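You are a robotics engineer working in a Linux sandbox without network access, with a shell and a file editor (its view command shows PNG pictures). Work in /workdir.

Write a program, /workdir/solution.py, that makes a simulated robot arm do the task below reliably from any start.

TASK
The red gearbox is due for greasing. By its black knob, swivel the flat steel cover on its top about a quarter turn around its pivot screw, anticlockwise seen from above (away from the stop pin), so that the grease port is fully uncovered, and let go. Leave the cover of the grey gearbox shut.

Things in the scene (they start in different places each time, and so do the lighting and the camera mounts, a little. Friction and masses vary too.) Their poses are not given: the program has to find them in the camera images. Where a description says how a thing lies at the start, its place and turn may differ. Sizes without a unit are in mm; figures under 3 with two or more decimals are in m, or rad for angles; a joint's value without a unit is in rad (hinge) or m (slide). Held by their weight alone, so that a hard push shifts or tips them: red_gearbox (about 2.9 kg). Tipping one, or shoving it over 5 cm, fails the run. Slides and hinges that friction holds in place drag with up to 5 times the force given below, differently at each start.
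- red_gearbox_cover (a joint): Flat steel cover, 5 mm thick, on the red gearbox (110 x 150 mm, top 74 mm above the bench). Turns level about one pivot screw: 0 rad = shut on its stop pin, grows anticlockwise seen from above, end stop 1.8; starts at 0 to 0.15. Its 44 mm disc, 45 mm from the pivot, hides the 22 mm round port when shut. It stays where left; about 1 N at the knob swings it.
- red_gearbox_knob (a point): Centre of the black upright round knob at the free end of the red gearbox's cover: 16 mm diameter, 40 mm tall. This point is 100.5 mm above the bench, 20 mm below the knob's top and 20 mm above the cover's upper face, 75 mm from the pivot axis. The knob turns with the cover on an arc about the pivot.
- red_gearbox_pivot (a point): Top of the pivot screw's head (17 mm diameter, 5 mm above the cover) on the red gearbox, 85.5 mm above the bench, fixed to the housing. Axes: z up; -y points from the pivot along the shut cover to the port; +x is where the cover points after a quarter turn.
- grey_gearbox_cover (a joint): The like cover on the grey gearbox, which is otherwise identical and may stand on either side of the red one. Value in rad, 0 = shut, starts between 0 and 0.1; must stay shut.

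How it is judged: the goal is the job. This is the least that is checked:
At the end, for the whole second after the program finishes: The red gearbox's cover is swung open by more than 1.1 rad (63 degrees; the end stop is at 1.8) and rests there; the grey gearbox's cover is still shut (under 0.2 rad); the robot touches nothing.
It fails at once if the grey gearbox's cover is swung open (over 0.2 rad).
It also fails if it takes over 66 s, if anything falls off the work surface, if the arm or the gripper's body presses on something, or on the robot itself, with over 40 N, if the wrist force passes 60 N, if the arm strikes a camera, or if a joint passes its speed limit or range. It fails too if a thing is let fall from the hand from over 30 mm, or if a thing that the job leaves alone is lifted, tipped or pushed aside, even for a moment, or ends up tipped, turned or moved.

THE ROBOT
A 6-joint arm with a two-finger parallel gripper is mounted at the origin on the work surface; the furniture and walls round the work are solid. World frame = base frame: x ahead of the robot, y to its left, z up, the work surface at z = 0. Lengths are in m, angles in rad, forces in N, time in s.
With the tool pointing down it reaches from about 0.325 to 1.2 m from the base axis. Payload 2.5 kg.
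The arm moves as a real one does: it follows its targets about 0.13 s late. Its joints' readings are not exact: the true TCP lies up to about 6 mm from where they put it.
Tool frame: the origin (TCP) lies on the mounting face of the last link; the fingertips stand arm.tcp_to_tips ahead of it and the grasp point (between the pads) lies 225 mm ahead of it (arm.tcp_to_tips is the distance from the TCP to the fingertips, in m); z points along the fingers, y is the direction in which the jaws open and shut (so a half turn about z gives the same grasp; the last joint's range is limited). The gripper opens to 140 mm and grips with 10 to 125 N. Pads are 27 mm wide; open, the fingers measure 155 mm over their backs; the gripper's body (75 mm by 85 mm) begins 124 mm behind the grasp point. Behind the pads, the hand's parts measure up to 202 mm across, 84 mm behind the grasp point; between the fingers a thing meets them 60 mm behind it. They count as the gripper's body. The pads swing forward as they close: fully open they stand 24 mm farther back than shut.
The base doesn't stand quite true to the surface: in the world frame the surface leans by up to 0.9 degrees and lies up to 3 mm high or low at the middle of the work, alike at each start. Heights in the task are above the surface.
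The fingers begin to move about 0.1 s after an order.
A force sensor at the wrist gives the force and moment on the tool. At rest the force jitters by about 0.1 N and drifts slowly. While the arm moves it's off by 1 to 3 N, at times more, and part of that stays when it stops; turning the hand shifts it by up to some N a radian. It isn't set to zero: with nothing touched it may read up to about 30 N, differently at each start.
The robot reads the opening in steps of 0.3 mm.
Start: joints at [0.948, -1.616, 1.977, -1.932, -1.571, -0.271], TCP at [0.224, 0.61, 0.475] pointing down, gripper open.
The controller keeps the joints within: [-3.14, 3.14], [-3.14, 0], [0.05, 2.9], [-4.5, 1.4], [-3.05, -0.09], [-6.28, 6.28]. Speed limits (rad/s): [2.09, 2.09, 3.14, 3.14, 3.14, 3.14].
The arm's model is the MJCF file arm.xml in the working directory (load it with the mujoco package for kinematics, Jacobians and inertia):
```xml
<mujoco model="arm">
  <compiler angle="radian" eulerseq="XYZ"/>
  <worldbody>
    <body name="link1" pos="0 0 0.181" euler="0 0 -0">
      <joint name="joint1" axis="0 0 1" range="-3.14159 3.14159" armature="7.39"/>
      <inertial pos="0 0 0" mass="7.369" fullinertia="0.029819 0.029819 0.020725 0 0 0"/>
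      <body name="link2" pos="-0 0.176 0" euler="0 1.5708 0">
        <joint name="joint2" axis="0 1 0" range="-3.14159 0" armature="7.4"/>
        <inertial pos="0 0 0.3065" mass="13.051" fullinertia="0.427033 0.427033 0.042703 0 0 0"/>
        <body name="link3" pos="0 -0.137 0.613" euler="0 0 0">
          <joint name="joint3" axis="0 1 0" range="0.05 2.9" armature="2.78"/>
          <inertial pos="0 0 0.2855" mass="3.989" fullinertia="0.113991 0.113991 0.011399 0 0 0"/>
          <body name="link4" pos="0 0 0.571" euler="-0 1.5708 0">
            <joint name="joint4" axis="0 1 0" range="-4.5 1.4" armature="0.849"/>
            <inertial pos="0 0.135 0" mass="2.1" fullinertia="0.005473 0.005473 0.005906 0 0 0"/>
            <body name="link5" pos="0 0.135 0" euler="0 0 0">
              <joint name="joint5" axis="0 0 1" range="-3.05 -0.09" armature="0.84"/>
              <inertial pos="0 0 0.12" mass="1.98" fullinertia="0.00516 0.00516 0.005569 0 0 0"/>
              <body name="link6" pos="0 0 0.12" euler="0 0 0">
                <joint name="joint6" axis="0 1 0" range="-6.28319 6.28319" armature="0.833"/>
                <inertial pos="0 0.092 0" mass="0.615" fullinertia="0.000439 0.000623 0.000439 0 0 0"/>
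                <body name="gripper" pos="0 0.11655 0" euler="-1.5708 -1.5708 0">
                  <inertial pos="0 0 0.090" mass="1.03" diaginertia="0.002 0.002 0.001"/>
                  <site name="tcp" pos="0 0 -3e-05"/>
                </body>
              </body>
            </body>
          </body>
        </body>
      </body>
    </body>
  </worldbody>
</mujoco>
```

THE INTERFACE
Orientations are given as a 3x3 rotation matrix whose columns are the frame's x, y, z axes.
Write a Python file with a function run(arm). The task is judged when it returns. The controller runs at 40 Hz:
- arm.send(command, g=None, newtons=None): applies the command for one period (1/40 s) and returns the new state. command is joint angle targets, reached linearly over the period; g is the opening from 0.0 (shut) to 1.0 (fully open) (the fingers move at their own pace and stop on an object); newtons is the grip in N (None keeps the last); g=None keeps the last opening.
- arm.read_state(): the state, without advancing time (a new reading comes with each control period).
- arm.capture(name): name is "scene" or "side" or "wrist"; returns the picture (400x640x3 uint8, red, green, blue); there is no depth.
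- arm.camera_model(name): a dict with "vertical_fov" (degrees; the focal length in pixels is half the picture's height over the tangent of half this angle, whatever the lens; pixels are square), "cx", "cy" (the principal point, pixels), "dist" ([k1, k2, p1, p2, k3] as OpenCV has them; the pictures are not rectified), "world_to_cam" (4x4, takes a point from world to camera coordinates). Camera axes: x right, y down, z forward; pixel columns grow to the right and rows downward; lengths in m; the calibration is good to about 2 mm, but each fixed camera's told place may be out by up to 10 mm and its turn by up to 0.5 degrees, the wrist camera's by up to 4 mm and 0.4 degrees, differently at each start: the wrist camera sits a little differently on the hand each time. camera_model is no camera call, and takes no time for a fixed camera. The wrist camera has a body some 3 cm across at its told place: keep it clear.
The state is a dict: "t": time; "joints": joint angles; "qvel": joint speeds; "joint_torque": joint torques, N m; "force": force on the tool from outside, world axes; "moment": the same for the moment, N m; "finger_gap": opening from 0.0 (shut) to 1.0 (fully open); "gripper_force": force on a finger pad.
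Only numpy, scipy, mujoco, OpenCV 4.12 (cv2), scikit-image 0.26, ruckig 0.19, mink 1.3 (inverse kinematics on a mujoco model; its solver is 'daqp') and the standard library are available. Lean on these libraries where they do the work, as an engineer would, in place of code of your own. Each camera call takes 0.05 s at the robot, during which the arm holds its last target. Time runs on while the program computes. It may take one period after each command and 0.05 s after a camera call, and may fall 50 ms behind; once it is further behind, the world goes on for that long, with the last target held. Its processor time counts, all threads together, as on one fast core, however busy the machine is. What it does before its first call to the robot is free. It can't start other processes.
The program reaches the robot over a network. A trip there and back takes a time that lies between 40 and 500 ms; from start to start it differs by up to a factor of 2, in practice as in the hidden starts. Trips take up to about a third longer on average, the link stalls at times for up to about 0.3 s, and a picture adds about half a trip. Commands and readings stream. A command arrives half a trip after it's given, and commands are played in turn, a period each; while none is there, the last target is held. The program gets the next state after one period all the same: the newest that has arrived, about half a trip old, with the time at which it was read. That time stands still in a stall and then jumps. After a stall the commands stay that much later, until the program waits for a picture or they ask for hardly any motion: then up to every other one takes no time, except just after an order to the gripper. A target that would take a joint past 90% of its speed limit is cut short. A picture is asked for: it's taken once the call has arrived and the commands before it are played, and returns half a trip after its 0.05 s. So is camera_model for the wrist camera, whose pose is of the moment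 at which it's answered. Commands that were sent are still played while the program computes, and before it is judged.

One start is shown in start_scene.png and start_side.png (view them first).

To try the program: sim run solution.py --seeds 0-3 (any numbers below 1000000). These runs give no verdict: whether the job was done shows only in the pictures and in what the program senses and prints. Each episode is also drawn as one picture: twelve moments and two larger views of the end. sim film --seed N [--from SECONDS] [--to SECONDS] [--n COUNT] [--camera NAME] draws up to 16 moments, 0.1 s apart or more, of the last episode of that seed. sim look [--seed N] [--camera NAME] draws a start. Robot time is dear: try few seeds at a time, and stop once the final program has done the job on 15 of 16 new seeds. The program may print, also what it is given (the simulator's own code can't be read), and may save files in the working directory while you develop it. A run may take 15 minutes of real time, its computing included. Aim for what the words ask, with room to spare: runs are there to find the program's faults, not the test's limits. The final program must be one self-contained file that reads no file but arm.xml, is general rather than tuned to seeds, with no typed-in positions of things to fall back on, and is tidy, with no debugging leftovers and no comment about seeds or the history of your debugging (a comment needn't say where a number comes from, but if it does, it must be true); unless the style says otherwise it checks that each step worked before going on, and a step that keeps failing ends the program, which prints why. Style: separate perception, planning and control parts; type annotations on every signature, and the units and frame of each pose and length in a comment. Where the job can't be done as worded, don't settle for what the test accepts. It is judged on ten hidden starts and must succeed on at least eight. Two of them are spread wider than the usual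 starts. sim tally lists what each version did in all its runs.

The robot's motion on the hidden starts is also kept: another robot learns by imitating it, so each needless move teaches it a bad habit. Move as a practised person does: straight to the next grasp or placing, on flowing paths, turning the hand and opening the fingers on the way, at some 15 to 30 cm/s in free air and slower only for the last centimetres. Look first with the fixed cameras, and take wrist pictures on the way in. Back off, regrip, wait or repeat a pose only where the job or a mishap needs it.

View /workdir/start_scene.png

View /workdir/start_side.png

```bash
cd /workdir; ls -la; sim --help; sim run --help; sim look --help; sim film --help; cat arm.xml | head -50; nproc
```

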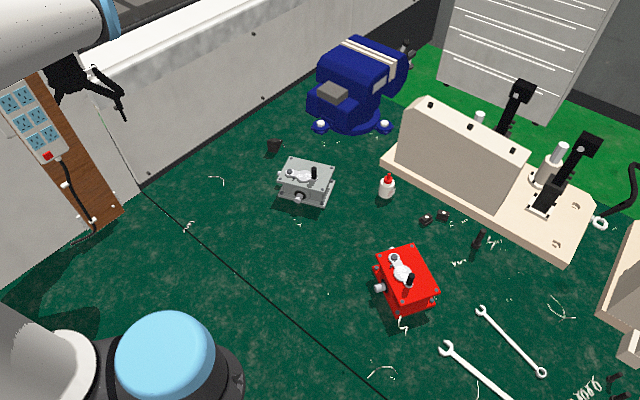

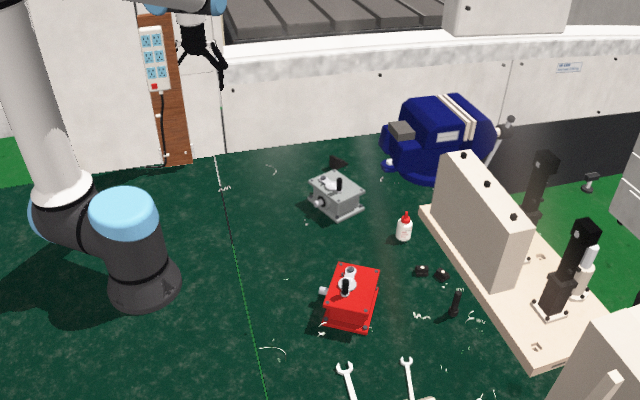

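```text
total 912
drwxr-xr-x  3 agent agent   4096 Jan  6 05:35 .
drwxr-xr-x 23 root  root    4096 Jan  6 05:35 ..
-rw-r--r--  1 agent agent   1915 Jan  1  1970 arm.xml
drwxr-xr-x  2 agent agent   4096 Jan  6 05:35 pics
-rw-r--r--  1 agent agent 499932 Jan  1  1970 start_scene.png
-rw-r--r--  1 agent agent 412409 Jan  1  1970 start_side.png
usage: sim [-h] {run,look,film,tally} ...

positional arguments:
  {run,look,film,tally}

options:
  -h, --help            show this help message and exit
usage: sim run [-h] [--seeds SEEDS] [--film] program

positional arguments:
  program

options:
  -h, --help     show this help message and exit
  --seeds SEEDS
  --film
usage: sim look [-h] [--seed SEED] [--camera CAMERA]

options:
  -h, --help       show this help message and exit
  --seed SEED
  --camera CAMERA
usage: sim film [-h] [--seed SEED] [--from START] [--to STOP] [--n N]
                [--camera CAMERA]

options:
  -h, --help       show this help message and exit
  --seed SEED
  --from START
  --to STOP
  --n N
  --camera CAMERA
<mujoco model="arm">
  <compiler angle="radian" eulerseq="XYZ"/>
  <worldbody>
    <body name="link1" pos="0 0 0.181" euler="0 0 -0">
      <joint name="joint1" axis="0 0 1" range="-3.14159 3.14159" armature="7.39"/>
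      <inertial pos="0 0 0" mass="7.369" fullinertia="0.029819 0.029819 0.020725 0 0 0"/>
      <body name="link2" pos="-0 0.176 0" euler="0 1.5708 0">
        <joint name="joint2" axis="0 1 0" range="-3.14159 0" armature="7.4"/>
        <inertial pos="0 0 0.3065" mass="13.051" fullinertia="0.427033 0.427033 0.042703 0 0 0"/>
        <body name="link3" pos="0 -0.137 0.613" euler="0 0 0">
          <joint name="joint3" axis="0 1 0" range="0.05 2.9" armature="2.78"/>
          <inertial pos="0 0 0.2855" mass="3.989" fullinertia="0.113991 0.113991 0.011399 0 0 0"/>
          <body name="link4" pos="0 0 0.571" euler="-0 1.5708 0">
            <joint name="joint4" axis="0 1 0" range="-4.5 1.4" armature="0.849"/>
            <inertial pos="0 0.135 0" mass="2.1" fullinertia="0.005473 0.005473 0.005906 0 0 0"/>
            <body name="link5" pos="0 0.135 0" euler="0 0 0">
              <joint name="joint5" axis="0 0 1" range="-3.05 -0.09" armature="0.84"/>
              <inertial pos="0 0 0.12" mass="1.98" fullinertia="0.00516 0.00516 0.005569 0 0 0"/>
              <body name="link6" pos="0 0 0.12" euler="0 0 0">
                <joint name="joint6" axis="0 1 0" range="-6.28319 6.28319" armature="0.833"/>
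                <inertial pos="0 0.092 0" mass="0.615" fullinertia="0.000439 0.000623 0.000439 0 0 0"/>
                <body name="gripper" pos="0 0.11655 0" euler="-1.5708 -1.5708 0">
                  <inertial pos="0 0 0.090" mass="1.03" diaginertia="0.002 0.002 0.001"/>
                  <site name="tcp" pos="0 0 -3e-05"/>
                </body>
              </body>
            </body>
          </body>
        </body>
      </body>
    </body>
  </worldbody>
</mujoco>4
```

```bash
cd /workdir; for s in 1 2 3 4 5 6; do sim look --seed $s; done; sim look --seed 1 --camera wrist; ls pics
```

```text
picture: /workdir/pics/look_1.png
picture: /workdir/pics/look_2.png
picture: /workdir/pics/look_3.png
picture: /workdir/pics/look_4.png
picture: /workdir/pics/look_5.png
picture: /workdir/pics/look_6.png
picture: /workdir/pics/look_7.png
look_1.png
look_2.png
look_3.png
look_4.png
look_5.png
look_6.png
look_7.png
```

```bash
cd /workdir; python -c "
import cv2,numpy as np
I=[cv2.imread(f'pics/look_{i}.png') for i in range(1,8)]
print([i.shape for i in I])
cv2.imwrite('pics/m.png',np.vstack([np.hstack(I[k:k+2]) for k in (0,2,4)]))"
```

View /workdir/pics/m.png

View /workdir/pics/look_7.png

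```text
[(400, 640, 3), (400, 640, 3), (400, 640, 3), (400, 640, 3), (400, 640, 3), (400, 640, 3), (400, 640, 3)]
```

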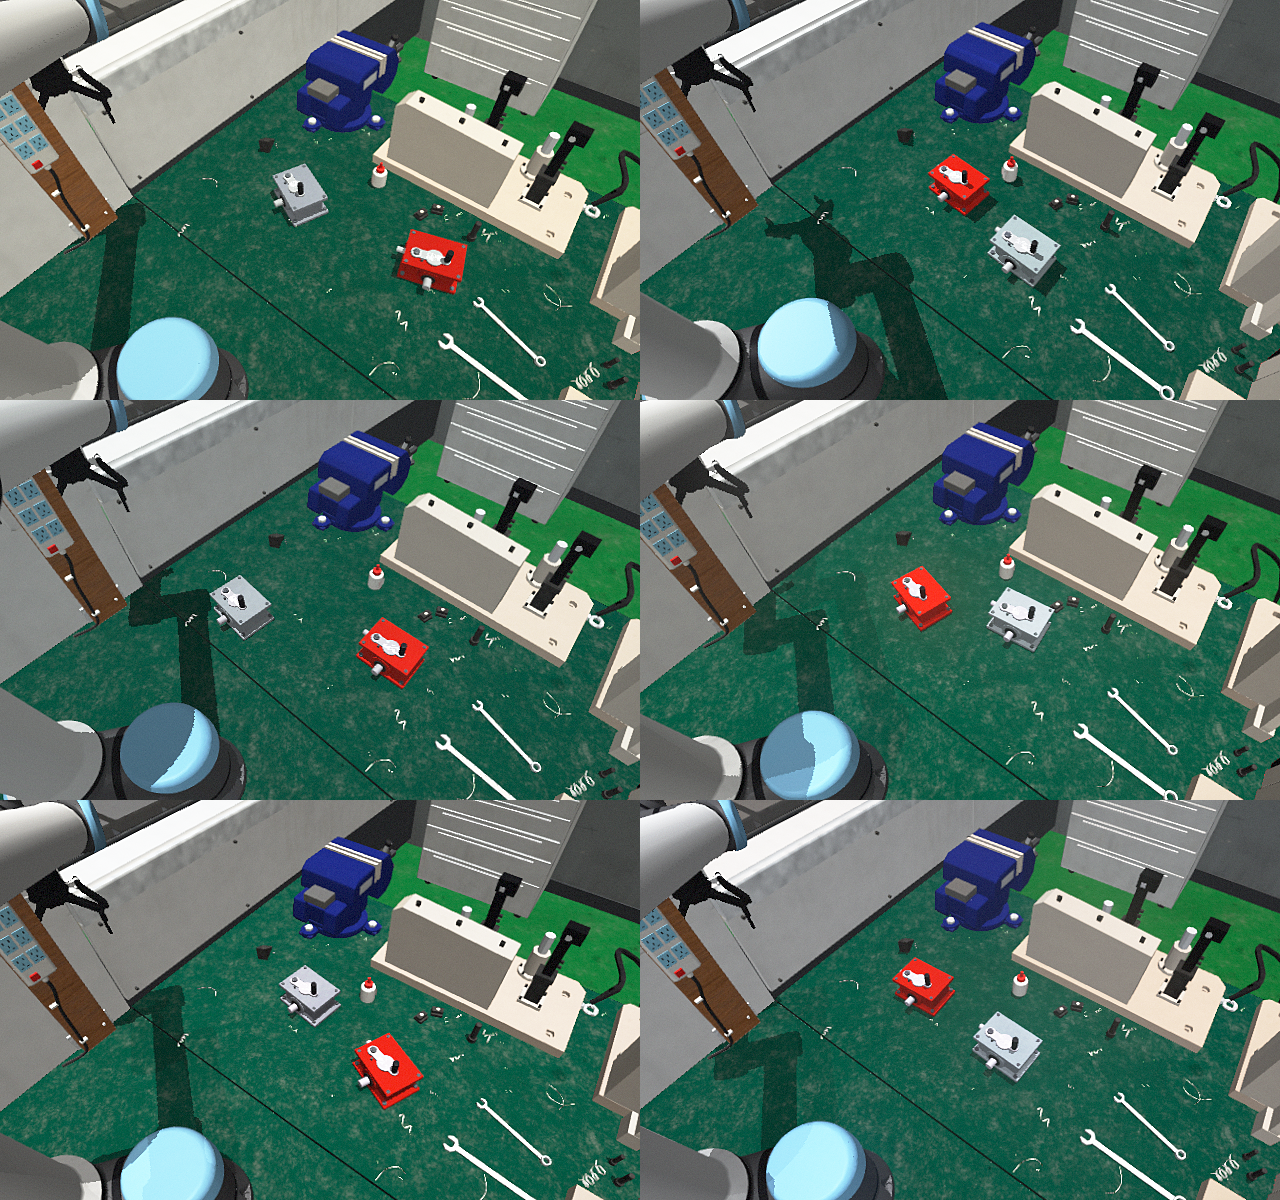

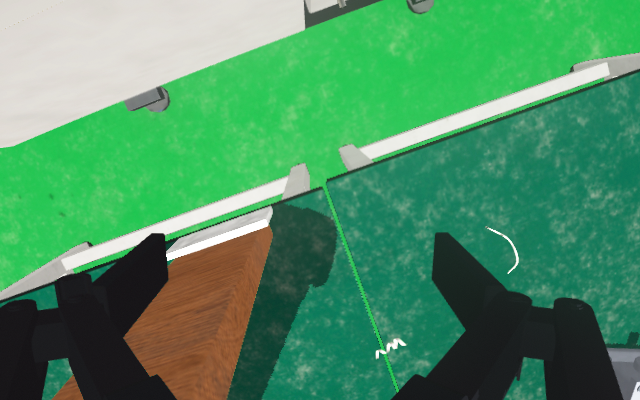

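```bash
cd /workdir; mkdir -p d; cat > probe.py <<'E'
import numpy as np, pickle, mujoco, time
def run(arm):
    np.set_printoptions(precision=4,suppress=True)
    s=arm.read_state(); print(s, arm.tcp_to_tips, [a for a in dir(arm) if not a.startswith('_')])
    out={}
    for n in ('scene','side','wrist'):
        im=arm.capture(n); print(arm.read_state()['t']); m=arm.camera_model(n); print(arm.read_state()['t']); out[n]=(im,m); print(n,m, np.linalg.inv(m['world_to_cam']))
    M=mujoco.MjModel.from_xml_path('arm.xml'); d=mujoco.MjData(M); d.qpos[:]=s['joints']; mujoco.mj_kinematics(M,d)
    T=np.eye(4);T[:3,:3]=d.site_xmat[0].reshape(3,3);T[:3,3]=d.site_xpos[0]
    print(T, np.linalg.inv(T)@np.linalg.inv(m['world_to_cam']))
    pickle.dump(out,open(f'd/probe_{time.time():.3f}.pkl','wb'))
E
sim run probe.py --seeds 0-1; ls d
```

```text
seed 0: ran (4.54 s)
  peaks (forces smoothed over 0.04 s; joint_speed as a share of its limit): {'wrist_N': 0.03, 'joint_speed': 0.0}
  printed:
    {'t': 0.0, 'joints': array([ 0.948 , -1.6163,  1.9774, -1.9319, -1.5708, -0.271 ]), 'qvel': array([ 0.0002, -0.0004, -0.0015,  0.    , -0.0018,  0.0002]), 'joint_torque': array([ -0.1633, -39.7411, -44.8953,  -4.3017,  -0.0014,   0.0046]), 'force': array([  8.0655,  15.8057, -26.4939]), 'moment': array([ 0.3862, -0.48  , -0.1682]), 'gripper_force': 0.0, 'finger_gap': 1.0002142857142857} 0.2439 ['IKError', 'camera_model', 'capture', 'read_state', 'send', 'tcp_to_tips']
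    0.6
    0.6
    scene {'vertical_fov': 54.086570910446135, 'cx': 325.2559275939984, 'cy': 194.60985865328885, 'dist': array([-0.0441,  0.    ,  0.    ,  0.    ,  0.    ]), 'world_to_cam': array([[ 0.5951, -0.8034, -0.0222, -0.2535],
           [-0.6432, -0.4595, -0.6125,  0.4059],
           [ 0.4818,  0.3788, -0.7902,  0.8566],
           [ 0.    ,  0.    ,  0.    ,  1.    ]])} [[ 0.5951 -0.6432  0.4818 -0.0008]
     [-0.8034 -0.4595  0.3788 -0.3415]
     [-0.0222 -0.6125 -0.7902  0.9199]
     [ 0.      0.      0.      1.    ]]
    1.525
    1.525
    side {'vertical_fov': 44.48698516091077, 'cx': 324.93535671833774, 'cy': 197.97052042857095, 'dist': array([-0.1533,  0.    ,  0.    ,  0.    ,  0.    ]), 'world_to_cam': array([[ 0.9398, -0.3411, -0.0231, -0.4456],
           [-0.2274, -0.5731, -0.7873,  0.2341],
           [ 0.2553,  0.7451, -0.6162,  1.2225],
           [ 0.    ,  0.    ,  0.    ,  1.    ]])} [[ 0.9398 -0.2274  0.2553  0.1599]
     [-0.3411 -0.5731  0.7451 -0.9287]
     [-0.0231 -0.7873 -0.6162  0.9273]
     [ 0.      0.      0.      1.    ]]
    2.3417
    2.9667
    wrist {'vertical_fov': 52.38959997130377, 'cx': 311.20868311895606, 'cy': 198.0127173344099, 'dist': array([-0.0707,  0.    ,  0.    ,  0.    ,  0.    ]), 'world_to_cam': array([[ 0.939 , -0.344 ,  0.0005, -0.0037],
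           [-0.3349, -0.9136,  0.2305,  0.602 ],
           [-0.0788, -0.2166, -0.9731,  0.6085],
           [ 0.    ,  0.    ,  0.    ,  1.    ]])} [[ 0.939  -0.3349 -0.0788  0.2531]
     [-0.344  -0.9136 -0.2166  0.6806]
     [ 0.0005  0.2305 -0.9731  0.4533]
     [ 0.      0.      0.      1.    ]]
    [[ 0.3446  0.9388 -0.      0.224 ]
     [ 0.9388 -0.3446 -0.      0.6102]
     [-0.      0.     -1.      0.4751]
     [ 0.      0.      0.      1.    ]] [[ 0.0006 -0.9731 -0.2305  0.0761]
     [ 1.      0.0005  0.0006  0.003 ]
     [-0.0005 -0.2305  0.9731  0.0218]
     [ 0.      0.      0.      1.    ]]
seed 1: ran (4.29 s)
  peaks (forces smoothed over 0.04 s; joint_speed as a share of its limit): {'wrist_N': 0.03, 'joint_speed': 0.0}
  printed:
    {'t': 0.0, 'joints': array([ 0.948 , -1.6163,  1.9774, -1.9319, -1.5708, -0.271 ]), 'qvel': array([-0.0004, -0.    , -0.0014,  0.0003, -0.0003,  0.0009]), 'joint_torque': array([ -0.1608, -39.756 , -44.8896,  -4.3   ,   0.0112,   0.0106]), 'force': array([  2.4376, -14.8515,  -6.826 ]), 'moment': array([-0.1608,  0.0591, -0.1779]), 'gripper_force': 0.0, 'finger_gap': 1.0002142857142857} 0.2439 ['IKError', 'camera_model', 'capture', 'read_state', 'send', 'tcp_to_tips']
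    0.5667
    0.5667
    scene {'vertical_fov': 54.086570910446135, 'cx': 325.2559275939984, 'cy': 194.60985865328885, 'dist': array([-0.0441,  0.    ,  0.    ,  0.    ,  0.    ]), 'world_to_cam': array([[ 0.6071, -0.7946, -0.0013, -0.2651],
           [-0.6208, -0.4733, -0.6249,  0.4322],
           [ 0.496 ,  0.3802, -0.7807,  0.831 ],
           [ 0.    ,  0.    ,  0.    ,  1.    ]])} [[ 0.6071 -0.6208  0.496   0.0171]
     [-0.7946 -0.4733  0.3802 -0.322 ]
     [-0.0013 -0.6249 -0.7807  0.9185]
     [ 0.      0.      0.      1.    ]]
    1.35
    1.35
    side {'vertical_fov': 44.48698516091077, 'cx': 324.93535671833774, 'cy': 197.97052042857095, 'dist': array([-0.1533,  0.    ,  0.    ,  0.    ,  0.    ]), 'world_to_cam': array([[ 0.9455, -0.3255, -0.0105, -0.4588],
           [-0.2169, -0.6052, -0.7659,  0.2077],
           [ 0.243 ,  0.7265, -0.6428,  1.2393],
           [ 0.    ,  0.    ,  0.    ,  1.    ]])} [[ 0.9455 -0.2169  0.243   0.1777]
     [-0.3255 -0.6052  0.7265 -0.924 ]
     [-0.0105 -0.7659 -0.6428  0.9509]
     [ 0.      0.      0.      1.    ]]
    2.125
    2.75
    wrist {'vertical_fov': 52.38959997130377, 'cx': 311.20868311895606, 'cy': 198.0127173344099, 'dist': array([-0.0707,  0.    ,  0.    ,  0.    ,  0.    ]), 'world_to_cam': array([[ 0.939 , -0.344 ,  0.0005, -0.0037],
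           [-0.3349, -0.9136,  0.2305,  0.602 ],
           [-0.0788, -0.2166, -0.9731,  0.6085],
           [ 0.    ,  0.    ,  0.    ,  1.    ]])} [[ 0.939  -0.3349 -0.0788  0.2531]
     [-0.344  -0.9136 -0.2166  0.6806]
     [ 0.0005  0.2305 -0.9731  0.4533]
     [ 0.      0.      0.      1.    ]]
    [[ 0.3446  0.9388  0.      0.224 ]
     [ 0.9388 -0.3446 -0.      0.6102]
     [-0.      0.     -1.      0.4751]
     [ 0.      0.      0.      1.    ]] [[ 0.0006 -0.9731 -0.2305  0.0761]
     [ 1.      0.0005  0.0006  0.003 ]
     [-0.0005 -0.2305  0.9731  0.0218]
     [ 0.      0.      0.      1.    ]]
2 run
probe_1799214493.401.pkl
probe_1799214493.676.pkl
```

```bash
cd /workdir; cat > rect.py <<'E'
import pickle,glob,cv2,numpy as np
def proj(m,P):
    f=200/np.tan(np.radians(m['vertical_fov'])/2);T=m['world_to_cam'];c=P@T[:3,:3].T+T[:3,3];x=c[...,:2]/c[...,2:]
    return x*(1+m['dist'][0]*(x**2).sum(-1,keepdims=True))*f+[m['cx'],m['cy']]
rows=[]
for f in sorted(glob.glob('d/probe*')):
    o=pickle.load(open(f,'rb'));r=[]
    for n in('scene','side'):
        im,m=o[n];X,Y=np.meshgrid(np.arange(.25,.95,.001),np.arange(.5,-.3,-.001))
        uv=proj(m,np.dstack([X,Y,X*0+.074])).astype('f4');r.append(cv2.remap(im,uv,None,cv2.INTER_CUBIC))
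    rows.append(np.hstack(r))
cv2.imwrite('pics/m.png',np.vstack(rows)[...,::-1])
E
python rect.py
```

View /workdir/pics/m.png

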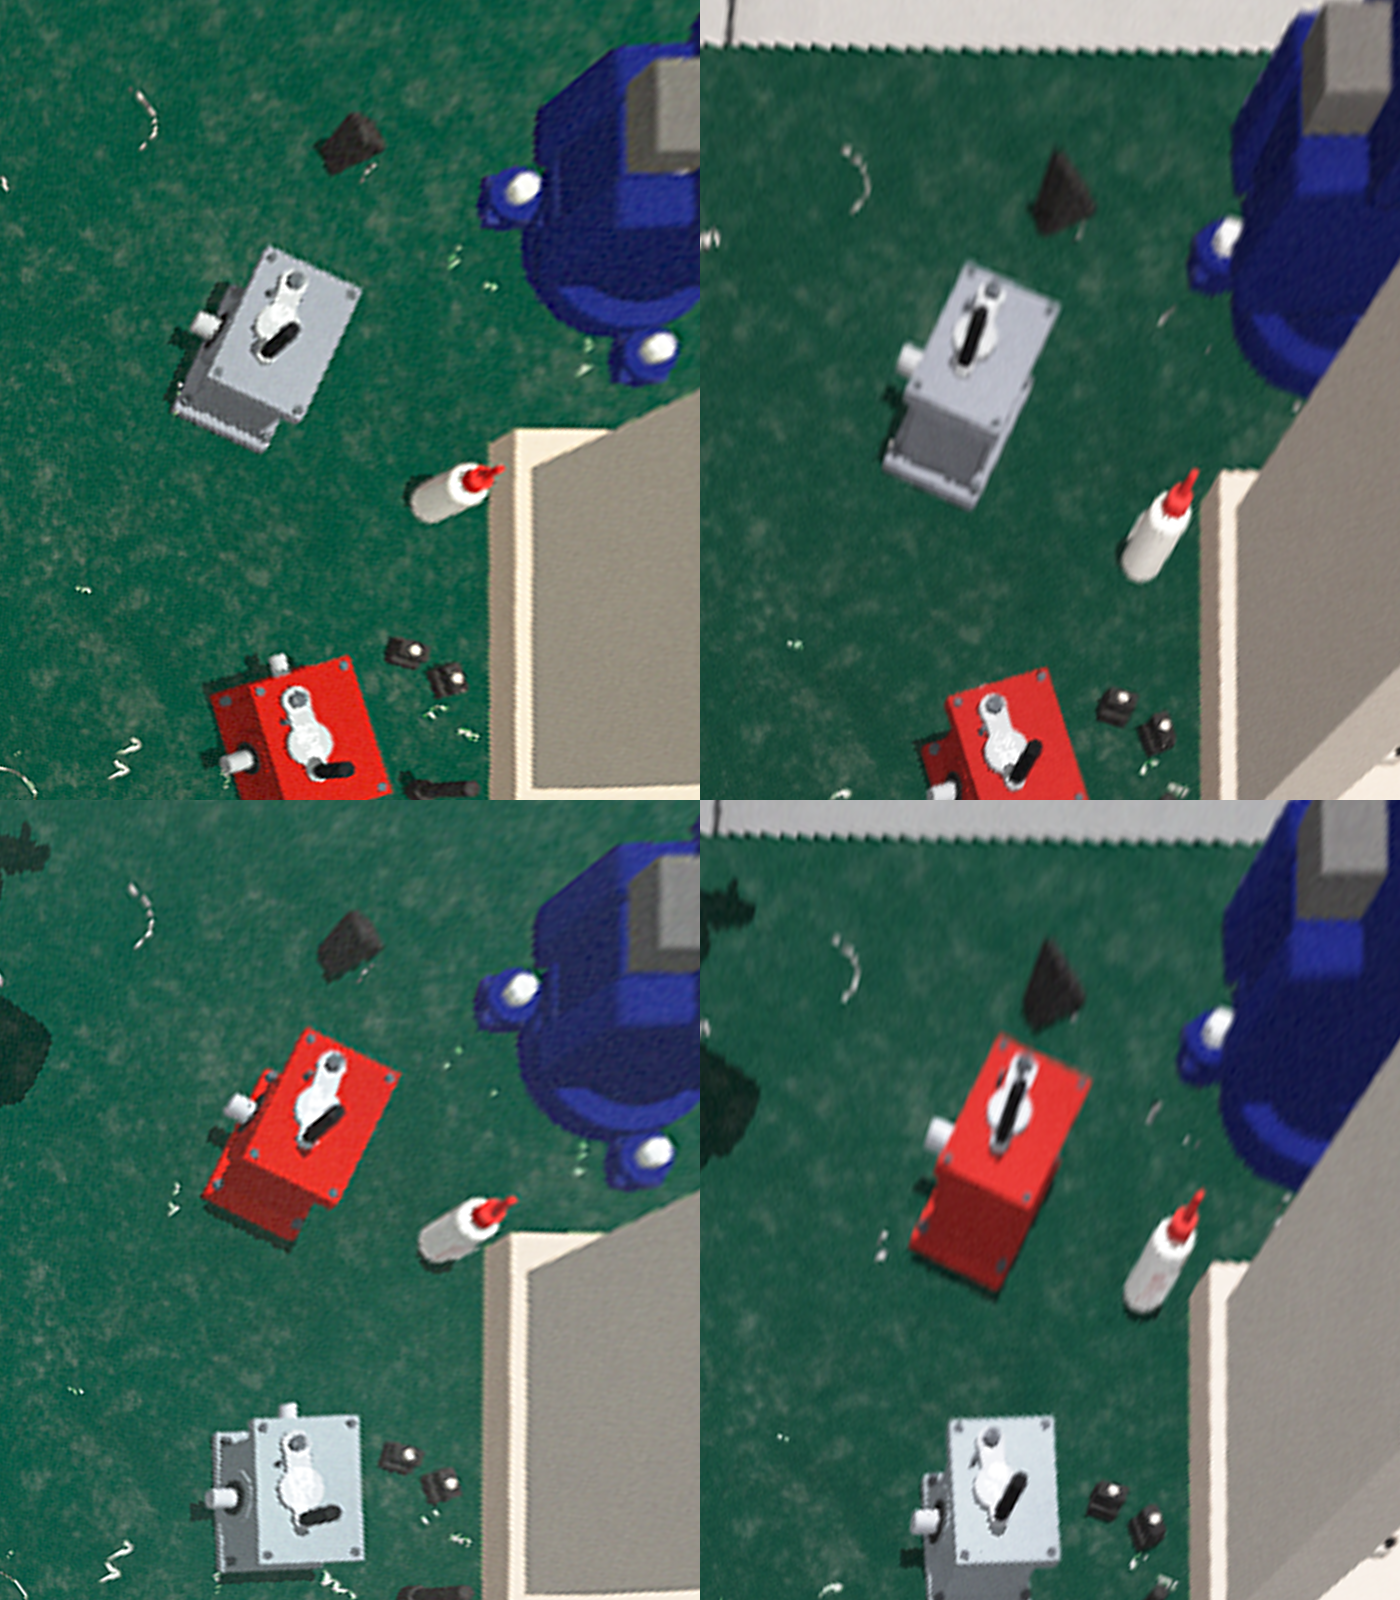

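```bash
cd /workdir; cat > base.py <<'E'
from __future__ import annotations
from dataclasses import dataclass
from typing import Any, Callable
import cv2, mink, mujoco, numpy as np, ruckig
Array=np.ndarray
COVER_Z=.0805;KNOB_ARM=.075;KNOB_RADIUS=.008;KNOB_HEIGHT=.04;DISC_ARM=.045;DISC_RADIUS=.022
def heading(a): return np.array([np.cos(a),np.sin(a),0.])
class Camera:
    def __init__(s,m):
        f=200/np.tan(np.radians(m['vertical_fov'])/2);s.K=np.array([[f,0,m['cx']],[0,f,m['cy']],[0,0,1]]);s.dist=np.asarray(m['dist'],float);s.pose=np.linalg.inv(m['world_to_cam'])
    def project(s,P):
        c=(P-s.pose[:3,3])@s.pose[:3,:3]
        x=c[...,:2]/c[...,2:]
        return x*(1+s.dist[0]*(x**2).sum(-1,keepdims=True))*s.K[0,0]+s.K[:2,2]
    def on_plane(s,uv,z):
        x=cv2.undistortPoints(np.asarray(uv,float).reshape(-1,1,2),s.K,s.dist)[:,0];r=np.c_[x,np.ones(len(x))]@s.pose[:3,:3].T
        return s.pose[:3,3]+r*((z-s.pose[2,3])/r[:,2:])
def redness(im):
    f=im.astype('f4');return (f[...,0]-f[...,1:].max(-1))/(f[...,0]+20)
def coarse(im,cam):
    red=(redness(im)>.4)&(im[...,1].astype(int)-im[...,2]<0.15*im[...,0])
    n,l,st,c=cv2.connectedComponentsWithStats(red.astype('u1'));k=1+st[1:,4].argmax()
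    c0=cam.on_plane(c[k],COVER_Z)[0];step=.002
    a=np.arange(-75,76)*step;X,Y=np.meshgrid(a,a);G=c0+np.dstack([X,Y,0*X])
    top=cv2.remap(im,cam.project(G).astype('f4'),None,cv2.INTER_LINEAR)
    r=np.clip(redness(top)/.6,0,1);b=np.clip((top.min(-1)-40.)/80,0,1)
    F=np.dstack([r,(1-r)*b,(1-r)*(1-b)]).astype('f4')
    ray=c0-cam.pose[:3,3];lean=ray[:2]/(-ray[2]-KNOB_HEIGHT)*KNOB_HEIGHT
    best=(1e9,)
    px=lambda p:tuple(np.round(p[:2]/step+40).astype(int).tolist())
    for ang in np.radians(np.arange(0,360,10)):
        u=heading(ang)[:2];T=np.zeros((81,81,3),'f4');P=-u*DISC_ARM;K=u*(KNOB_ARM-DISC_ARM)
        for grow,col in((6,(1,0,0)),(0,(0,1,0))):
            cv2.line(T,px(P),px(K),col,11+2*grow);cv2.circle(T,(40,40),11+grow,col,-1)
        cv2.line(T,px(K),px(K+lean),(0,0,1),8)
        S=cv2.matchTemplate(F,T,cv2.TM_CCORR)/T.sum();_,v,_,loc=cv2.minMaxLoc(S)
        if -v<best[0]:best=(-v,G[loc[1]+40,loc[0]+40]-heading(ang)*DISC_ARM,ang)
    return best
M=mujoco.MjModel.from_xml_path('arm.xml');cfg=mink.Configuration(M);task=mink.FrameTask('tcp','site',1.,1.)
def fk(q):
    cfg.update(q);return cfg.get_transform_frame_to_world('tcp','site').as_matrix()
def ik(p,yaw,q):
    T=np.eye(4);x=heading(yaw);z=np.array([0,0,-1.]);T[:3,:3]=np.c_[x,np.cross(z,x),z];T[:3,3]=p
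    cfg.update(q);task.set_target(mink.SE3.from_matrix(T))
    for _ in range(3): cfg.integrate_inplace(mink.solve_ik(cfg,[task],1.,'daqp',1e-9),1.)
    return cfg.q.copy()
E
cat base.py - > probe2.py <<'E'
import pickle,time
def run(arm):
    q=arm.read_state()['joints'];out={}
    im=arm.capture('scene');m=arm.camera_model('scene');out['scene']=(im,m,arm.read_state())
    t=time.process_time();v,P,ang=coarse(im,Camera(m));print(v,P,ang,time.process_time()-t);out['coarse']=(P,ang)
    def move(p,yaw,n,g):
        nonlocal q
        T=fk(q);p0=T[:3,3];y0=np.arctan2(T[1,0],T[0,0]);dy=(yaw-y0+np.pi)%(2*np.pi)-np.pi
        for s in np.linspace(0,1,n):
            s=s**3*(10-15*s+6*s*s);q=ik(p0+(p-p0)*s,y0+dy*s,q);arm.send(q,g)
        for _ in range(12):arm.send(q,g)
    K=P+heading(ang)*.075
    for i,(z,n,g) in enumerate(((.46,110,.32),(.41,30,.32),(.385,30,.32),(.385,20,.115))):
        move(np.r_[K[:2],z],ang+np.pi,n,g)
        im=arm.capture('wrist');m=arm.camera_model('wrist');s=arm.read_state();out[i]=(im,m,s);print(s['t'],s['finger_gap'],s['joints']-q,(np.linalg.inv(fk(s['joints']))@Camera(m).pose)[:3,3])
    pickle.dump(out,open(f'd/p2_{P[0]:.3f}_{P[1]:.3f}.pkl','wb'))
E
python - <<'E'
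from base import *
import glob,pickle,time
for f in sorted(glob.glob('d/probe*')):
    o=pickle.load(open(f,'rb'))
    for n in('scene','side'):t=time.process_time();print(coarse(o[n][0],Camera(o[n][1])),time.process_time()-t)
E
```

```text
(-0.9127851724624634, array([ 0.5403036 , -0.20019245,  0.0805    ]), np.float64(5.061454830783556)) 0.18948356300000002
(-0.8989015221595764, array([ 0.53839356, -0.21265151,  0.0805    ]), np.float64(5.061454830783556)) 0.10340229000000001
(-0.8711703419685364, array([0.57788307, 0.23090398, 0.0805    ]), np.float64(4.363323129985824)) 0.10208123099999988
(-0.8112987279891968, array([0.57159465, 0.22272835, 0.0805    ]), np.float64(4.363323129985824)) 0.10163085800000005
```

```bash
cd /workdir; sim run probe2.py --seeds 0-2; python - <<'E'
import glob,pickle,cv2,numpy as np
O=[pickle.load(open(f,'rb')) for f in sorted(glob.glob('d/p2*'))]
cv2.imwrite('pics/m.png',np.hstack([np.vstack([o[i][0] for i in range(4)]) for o in O])[...,::-1])
E
```

View /workdir/pics/m.png

```text
seed 0: ran (14.18 s, 0.11 s of it while the program computed)
  peaks (forces smoothed over 0.04 s; joint_speed as a share of its limit): {'wrist_N': 1.1, 'joint_speed': 0.34}
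  printed:
    -0.8711703419685364 [0.57788307 0.23090398 0.0805    ] 4.363323129985824 0.10821031200000003
    5.25 0.3206428571428571 [-4.65187891e-06 -7.97935655e-06 -4.64775225e-07  8.63610240e-07
     -7.34655366e-06  8.04948212e-06] [0.07608768 0.00304498 0.02179493]
    7.8167 0.3206428571428571 [-2.39137273e-06  3.13786943e-06  3.88927544e-06  9.12527629e-07
      2.83656825e-06  2.51897217e-06] [0.07608501 0.00304599 0.02178651]
    10.3667 0.3206428571428571 [-3.66298407e-06 -6.93279717e-06 -4.73042700e-06 -3.48654120e-06
      2.25921982e-06 -1.16126529e-06] [0.076085   0.00304351 0.0217986 ]
    12.6083 0.11485714285714285 [-2.60767942e-06  4.09786231e-06  1.30686684e-06 -4.16293522e-06
     -2.77138400e-06  4.68379996e-06] [0.07608532 0.00304381 0.02178801]
seed 1: ran (13.65 s, 0.11 s of it while the program computed)
  peaks (forces smoothed over 0.04 s; joint_speed as a share of its limit): {'wrist_N': 1.2, 'joint_speed': 0.74}
  printed:
    -0.9127851724624634 [ 0.5403036  -0.20019245  0.0805    ] 5.061454830783556 0.10477996
    5.1333 0.3206428571428571 [-1.06951224e-06  1.81285776e-06 -4.03991399e-06  1.07390483e-06
      2.23346625e-06 -3.29205514e-06] [0.07608681 0.00303858 0.02179104]
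    7.525 0.3206428571428571 [ 4.30415984e-07 -3.92235199e-06 -4.89598940e-06 -7.20911118e-06
      2.82222376e-06 -2.48193114e-06] [0.07608634 0.00303778 0.02179498]
    9.8667 0.3206428571428571 [-2.37531088e-06 -3.78707015e-07  6.27643425e-06  9.83060227e-07
     -1.67557570e-06  1.02378414e-05] [0.07608338 0.00304088 0.02178632]
    12.0667 0.11485714285714285 [-6.39621584e-06 -5.43954553e-06  1.22299725e-05 -9.97195683e-06
      4.16552208e-06 -9.75535855e-07] [0.07608301 0.00304346 0.02178667]
seed 2: ran (13.98 s, 0.11 s of it while the program computed)
  peaks (forces smoothed over 0.04 s; joint_speed as a share of its limit): {'wrist_N': 2.59, 'joint_speed': 0.39}
  printed:
    -0.8836773037910461 [0.55078092 0.17101138 0.0805    ] 4.71238898038469 0.10433905000000004
    5.15 0.3206428571428571 [ 2.01127051e-07  5.32837172e-06 -3.11933392e-06  1.24177433e-05
      1.95637039e-06 -7.40011471e-06] [0.07607853 0.0030355  0.02178334]
    7.7667 0.3206428571428571 [ 2.87392853e-06 -8.57200967e-06 -2.41572628e-06 -2.37604163e-06
      2.57940881e-06  5.68028336e-06] [0.07607687 0.00303633 0.02179174]
    10.1583 0.3206428571428571 [ 2.35065160e-08 -1.16149840e-06  9.22856172e-06  3.19117423e-06
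      1.05744077e-06  2.37323570e-06] [0.07607797 0.0030403  0.02178001]
    12.4333 0.11485714285714285 [-6.50025211e-06  2.22682273e-06 -5.38573812e-06 -3.59689150e-06
     -8.81441462e-06 -3.69603694e-06] [0.07608402 0.00303218 0.02178707]
seed 0 drawn, picture: /workdir/pics/film_5_0.png
seed 1 drawn, picture: /workdir/pics/film_5_1.png
seed 2 drawn, picture: /workdir/pics/film_5_2.png
3 run
```

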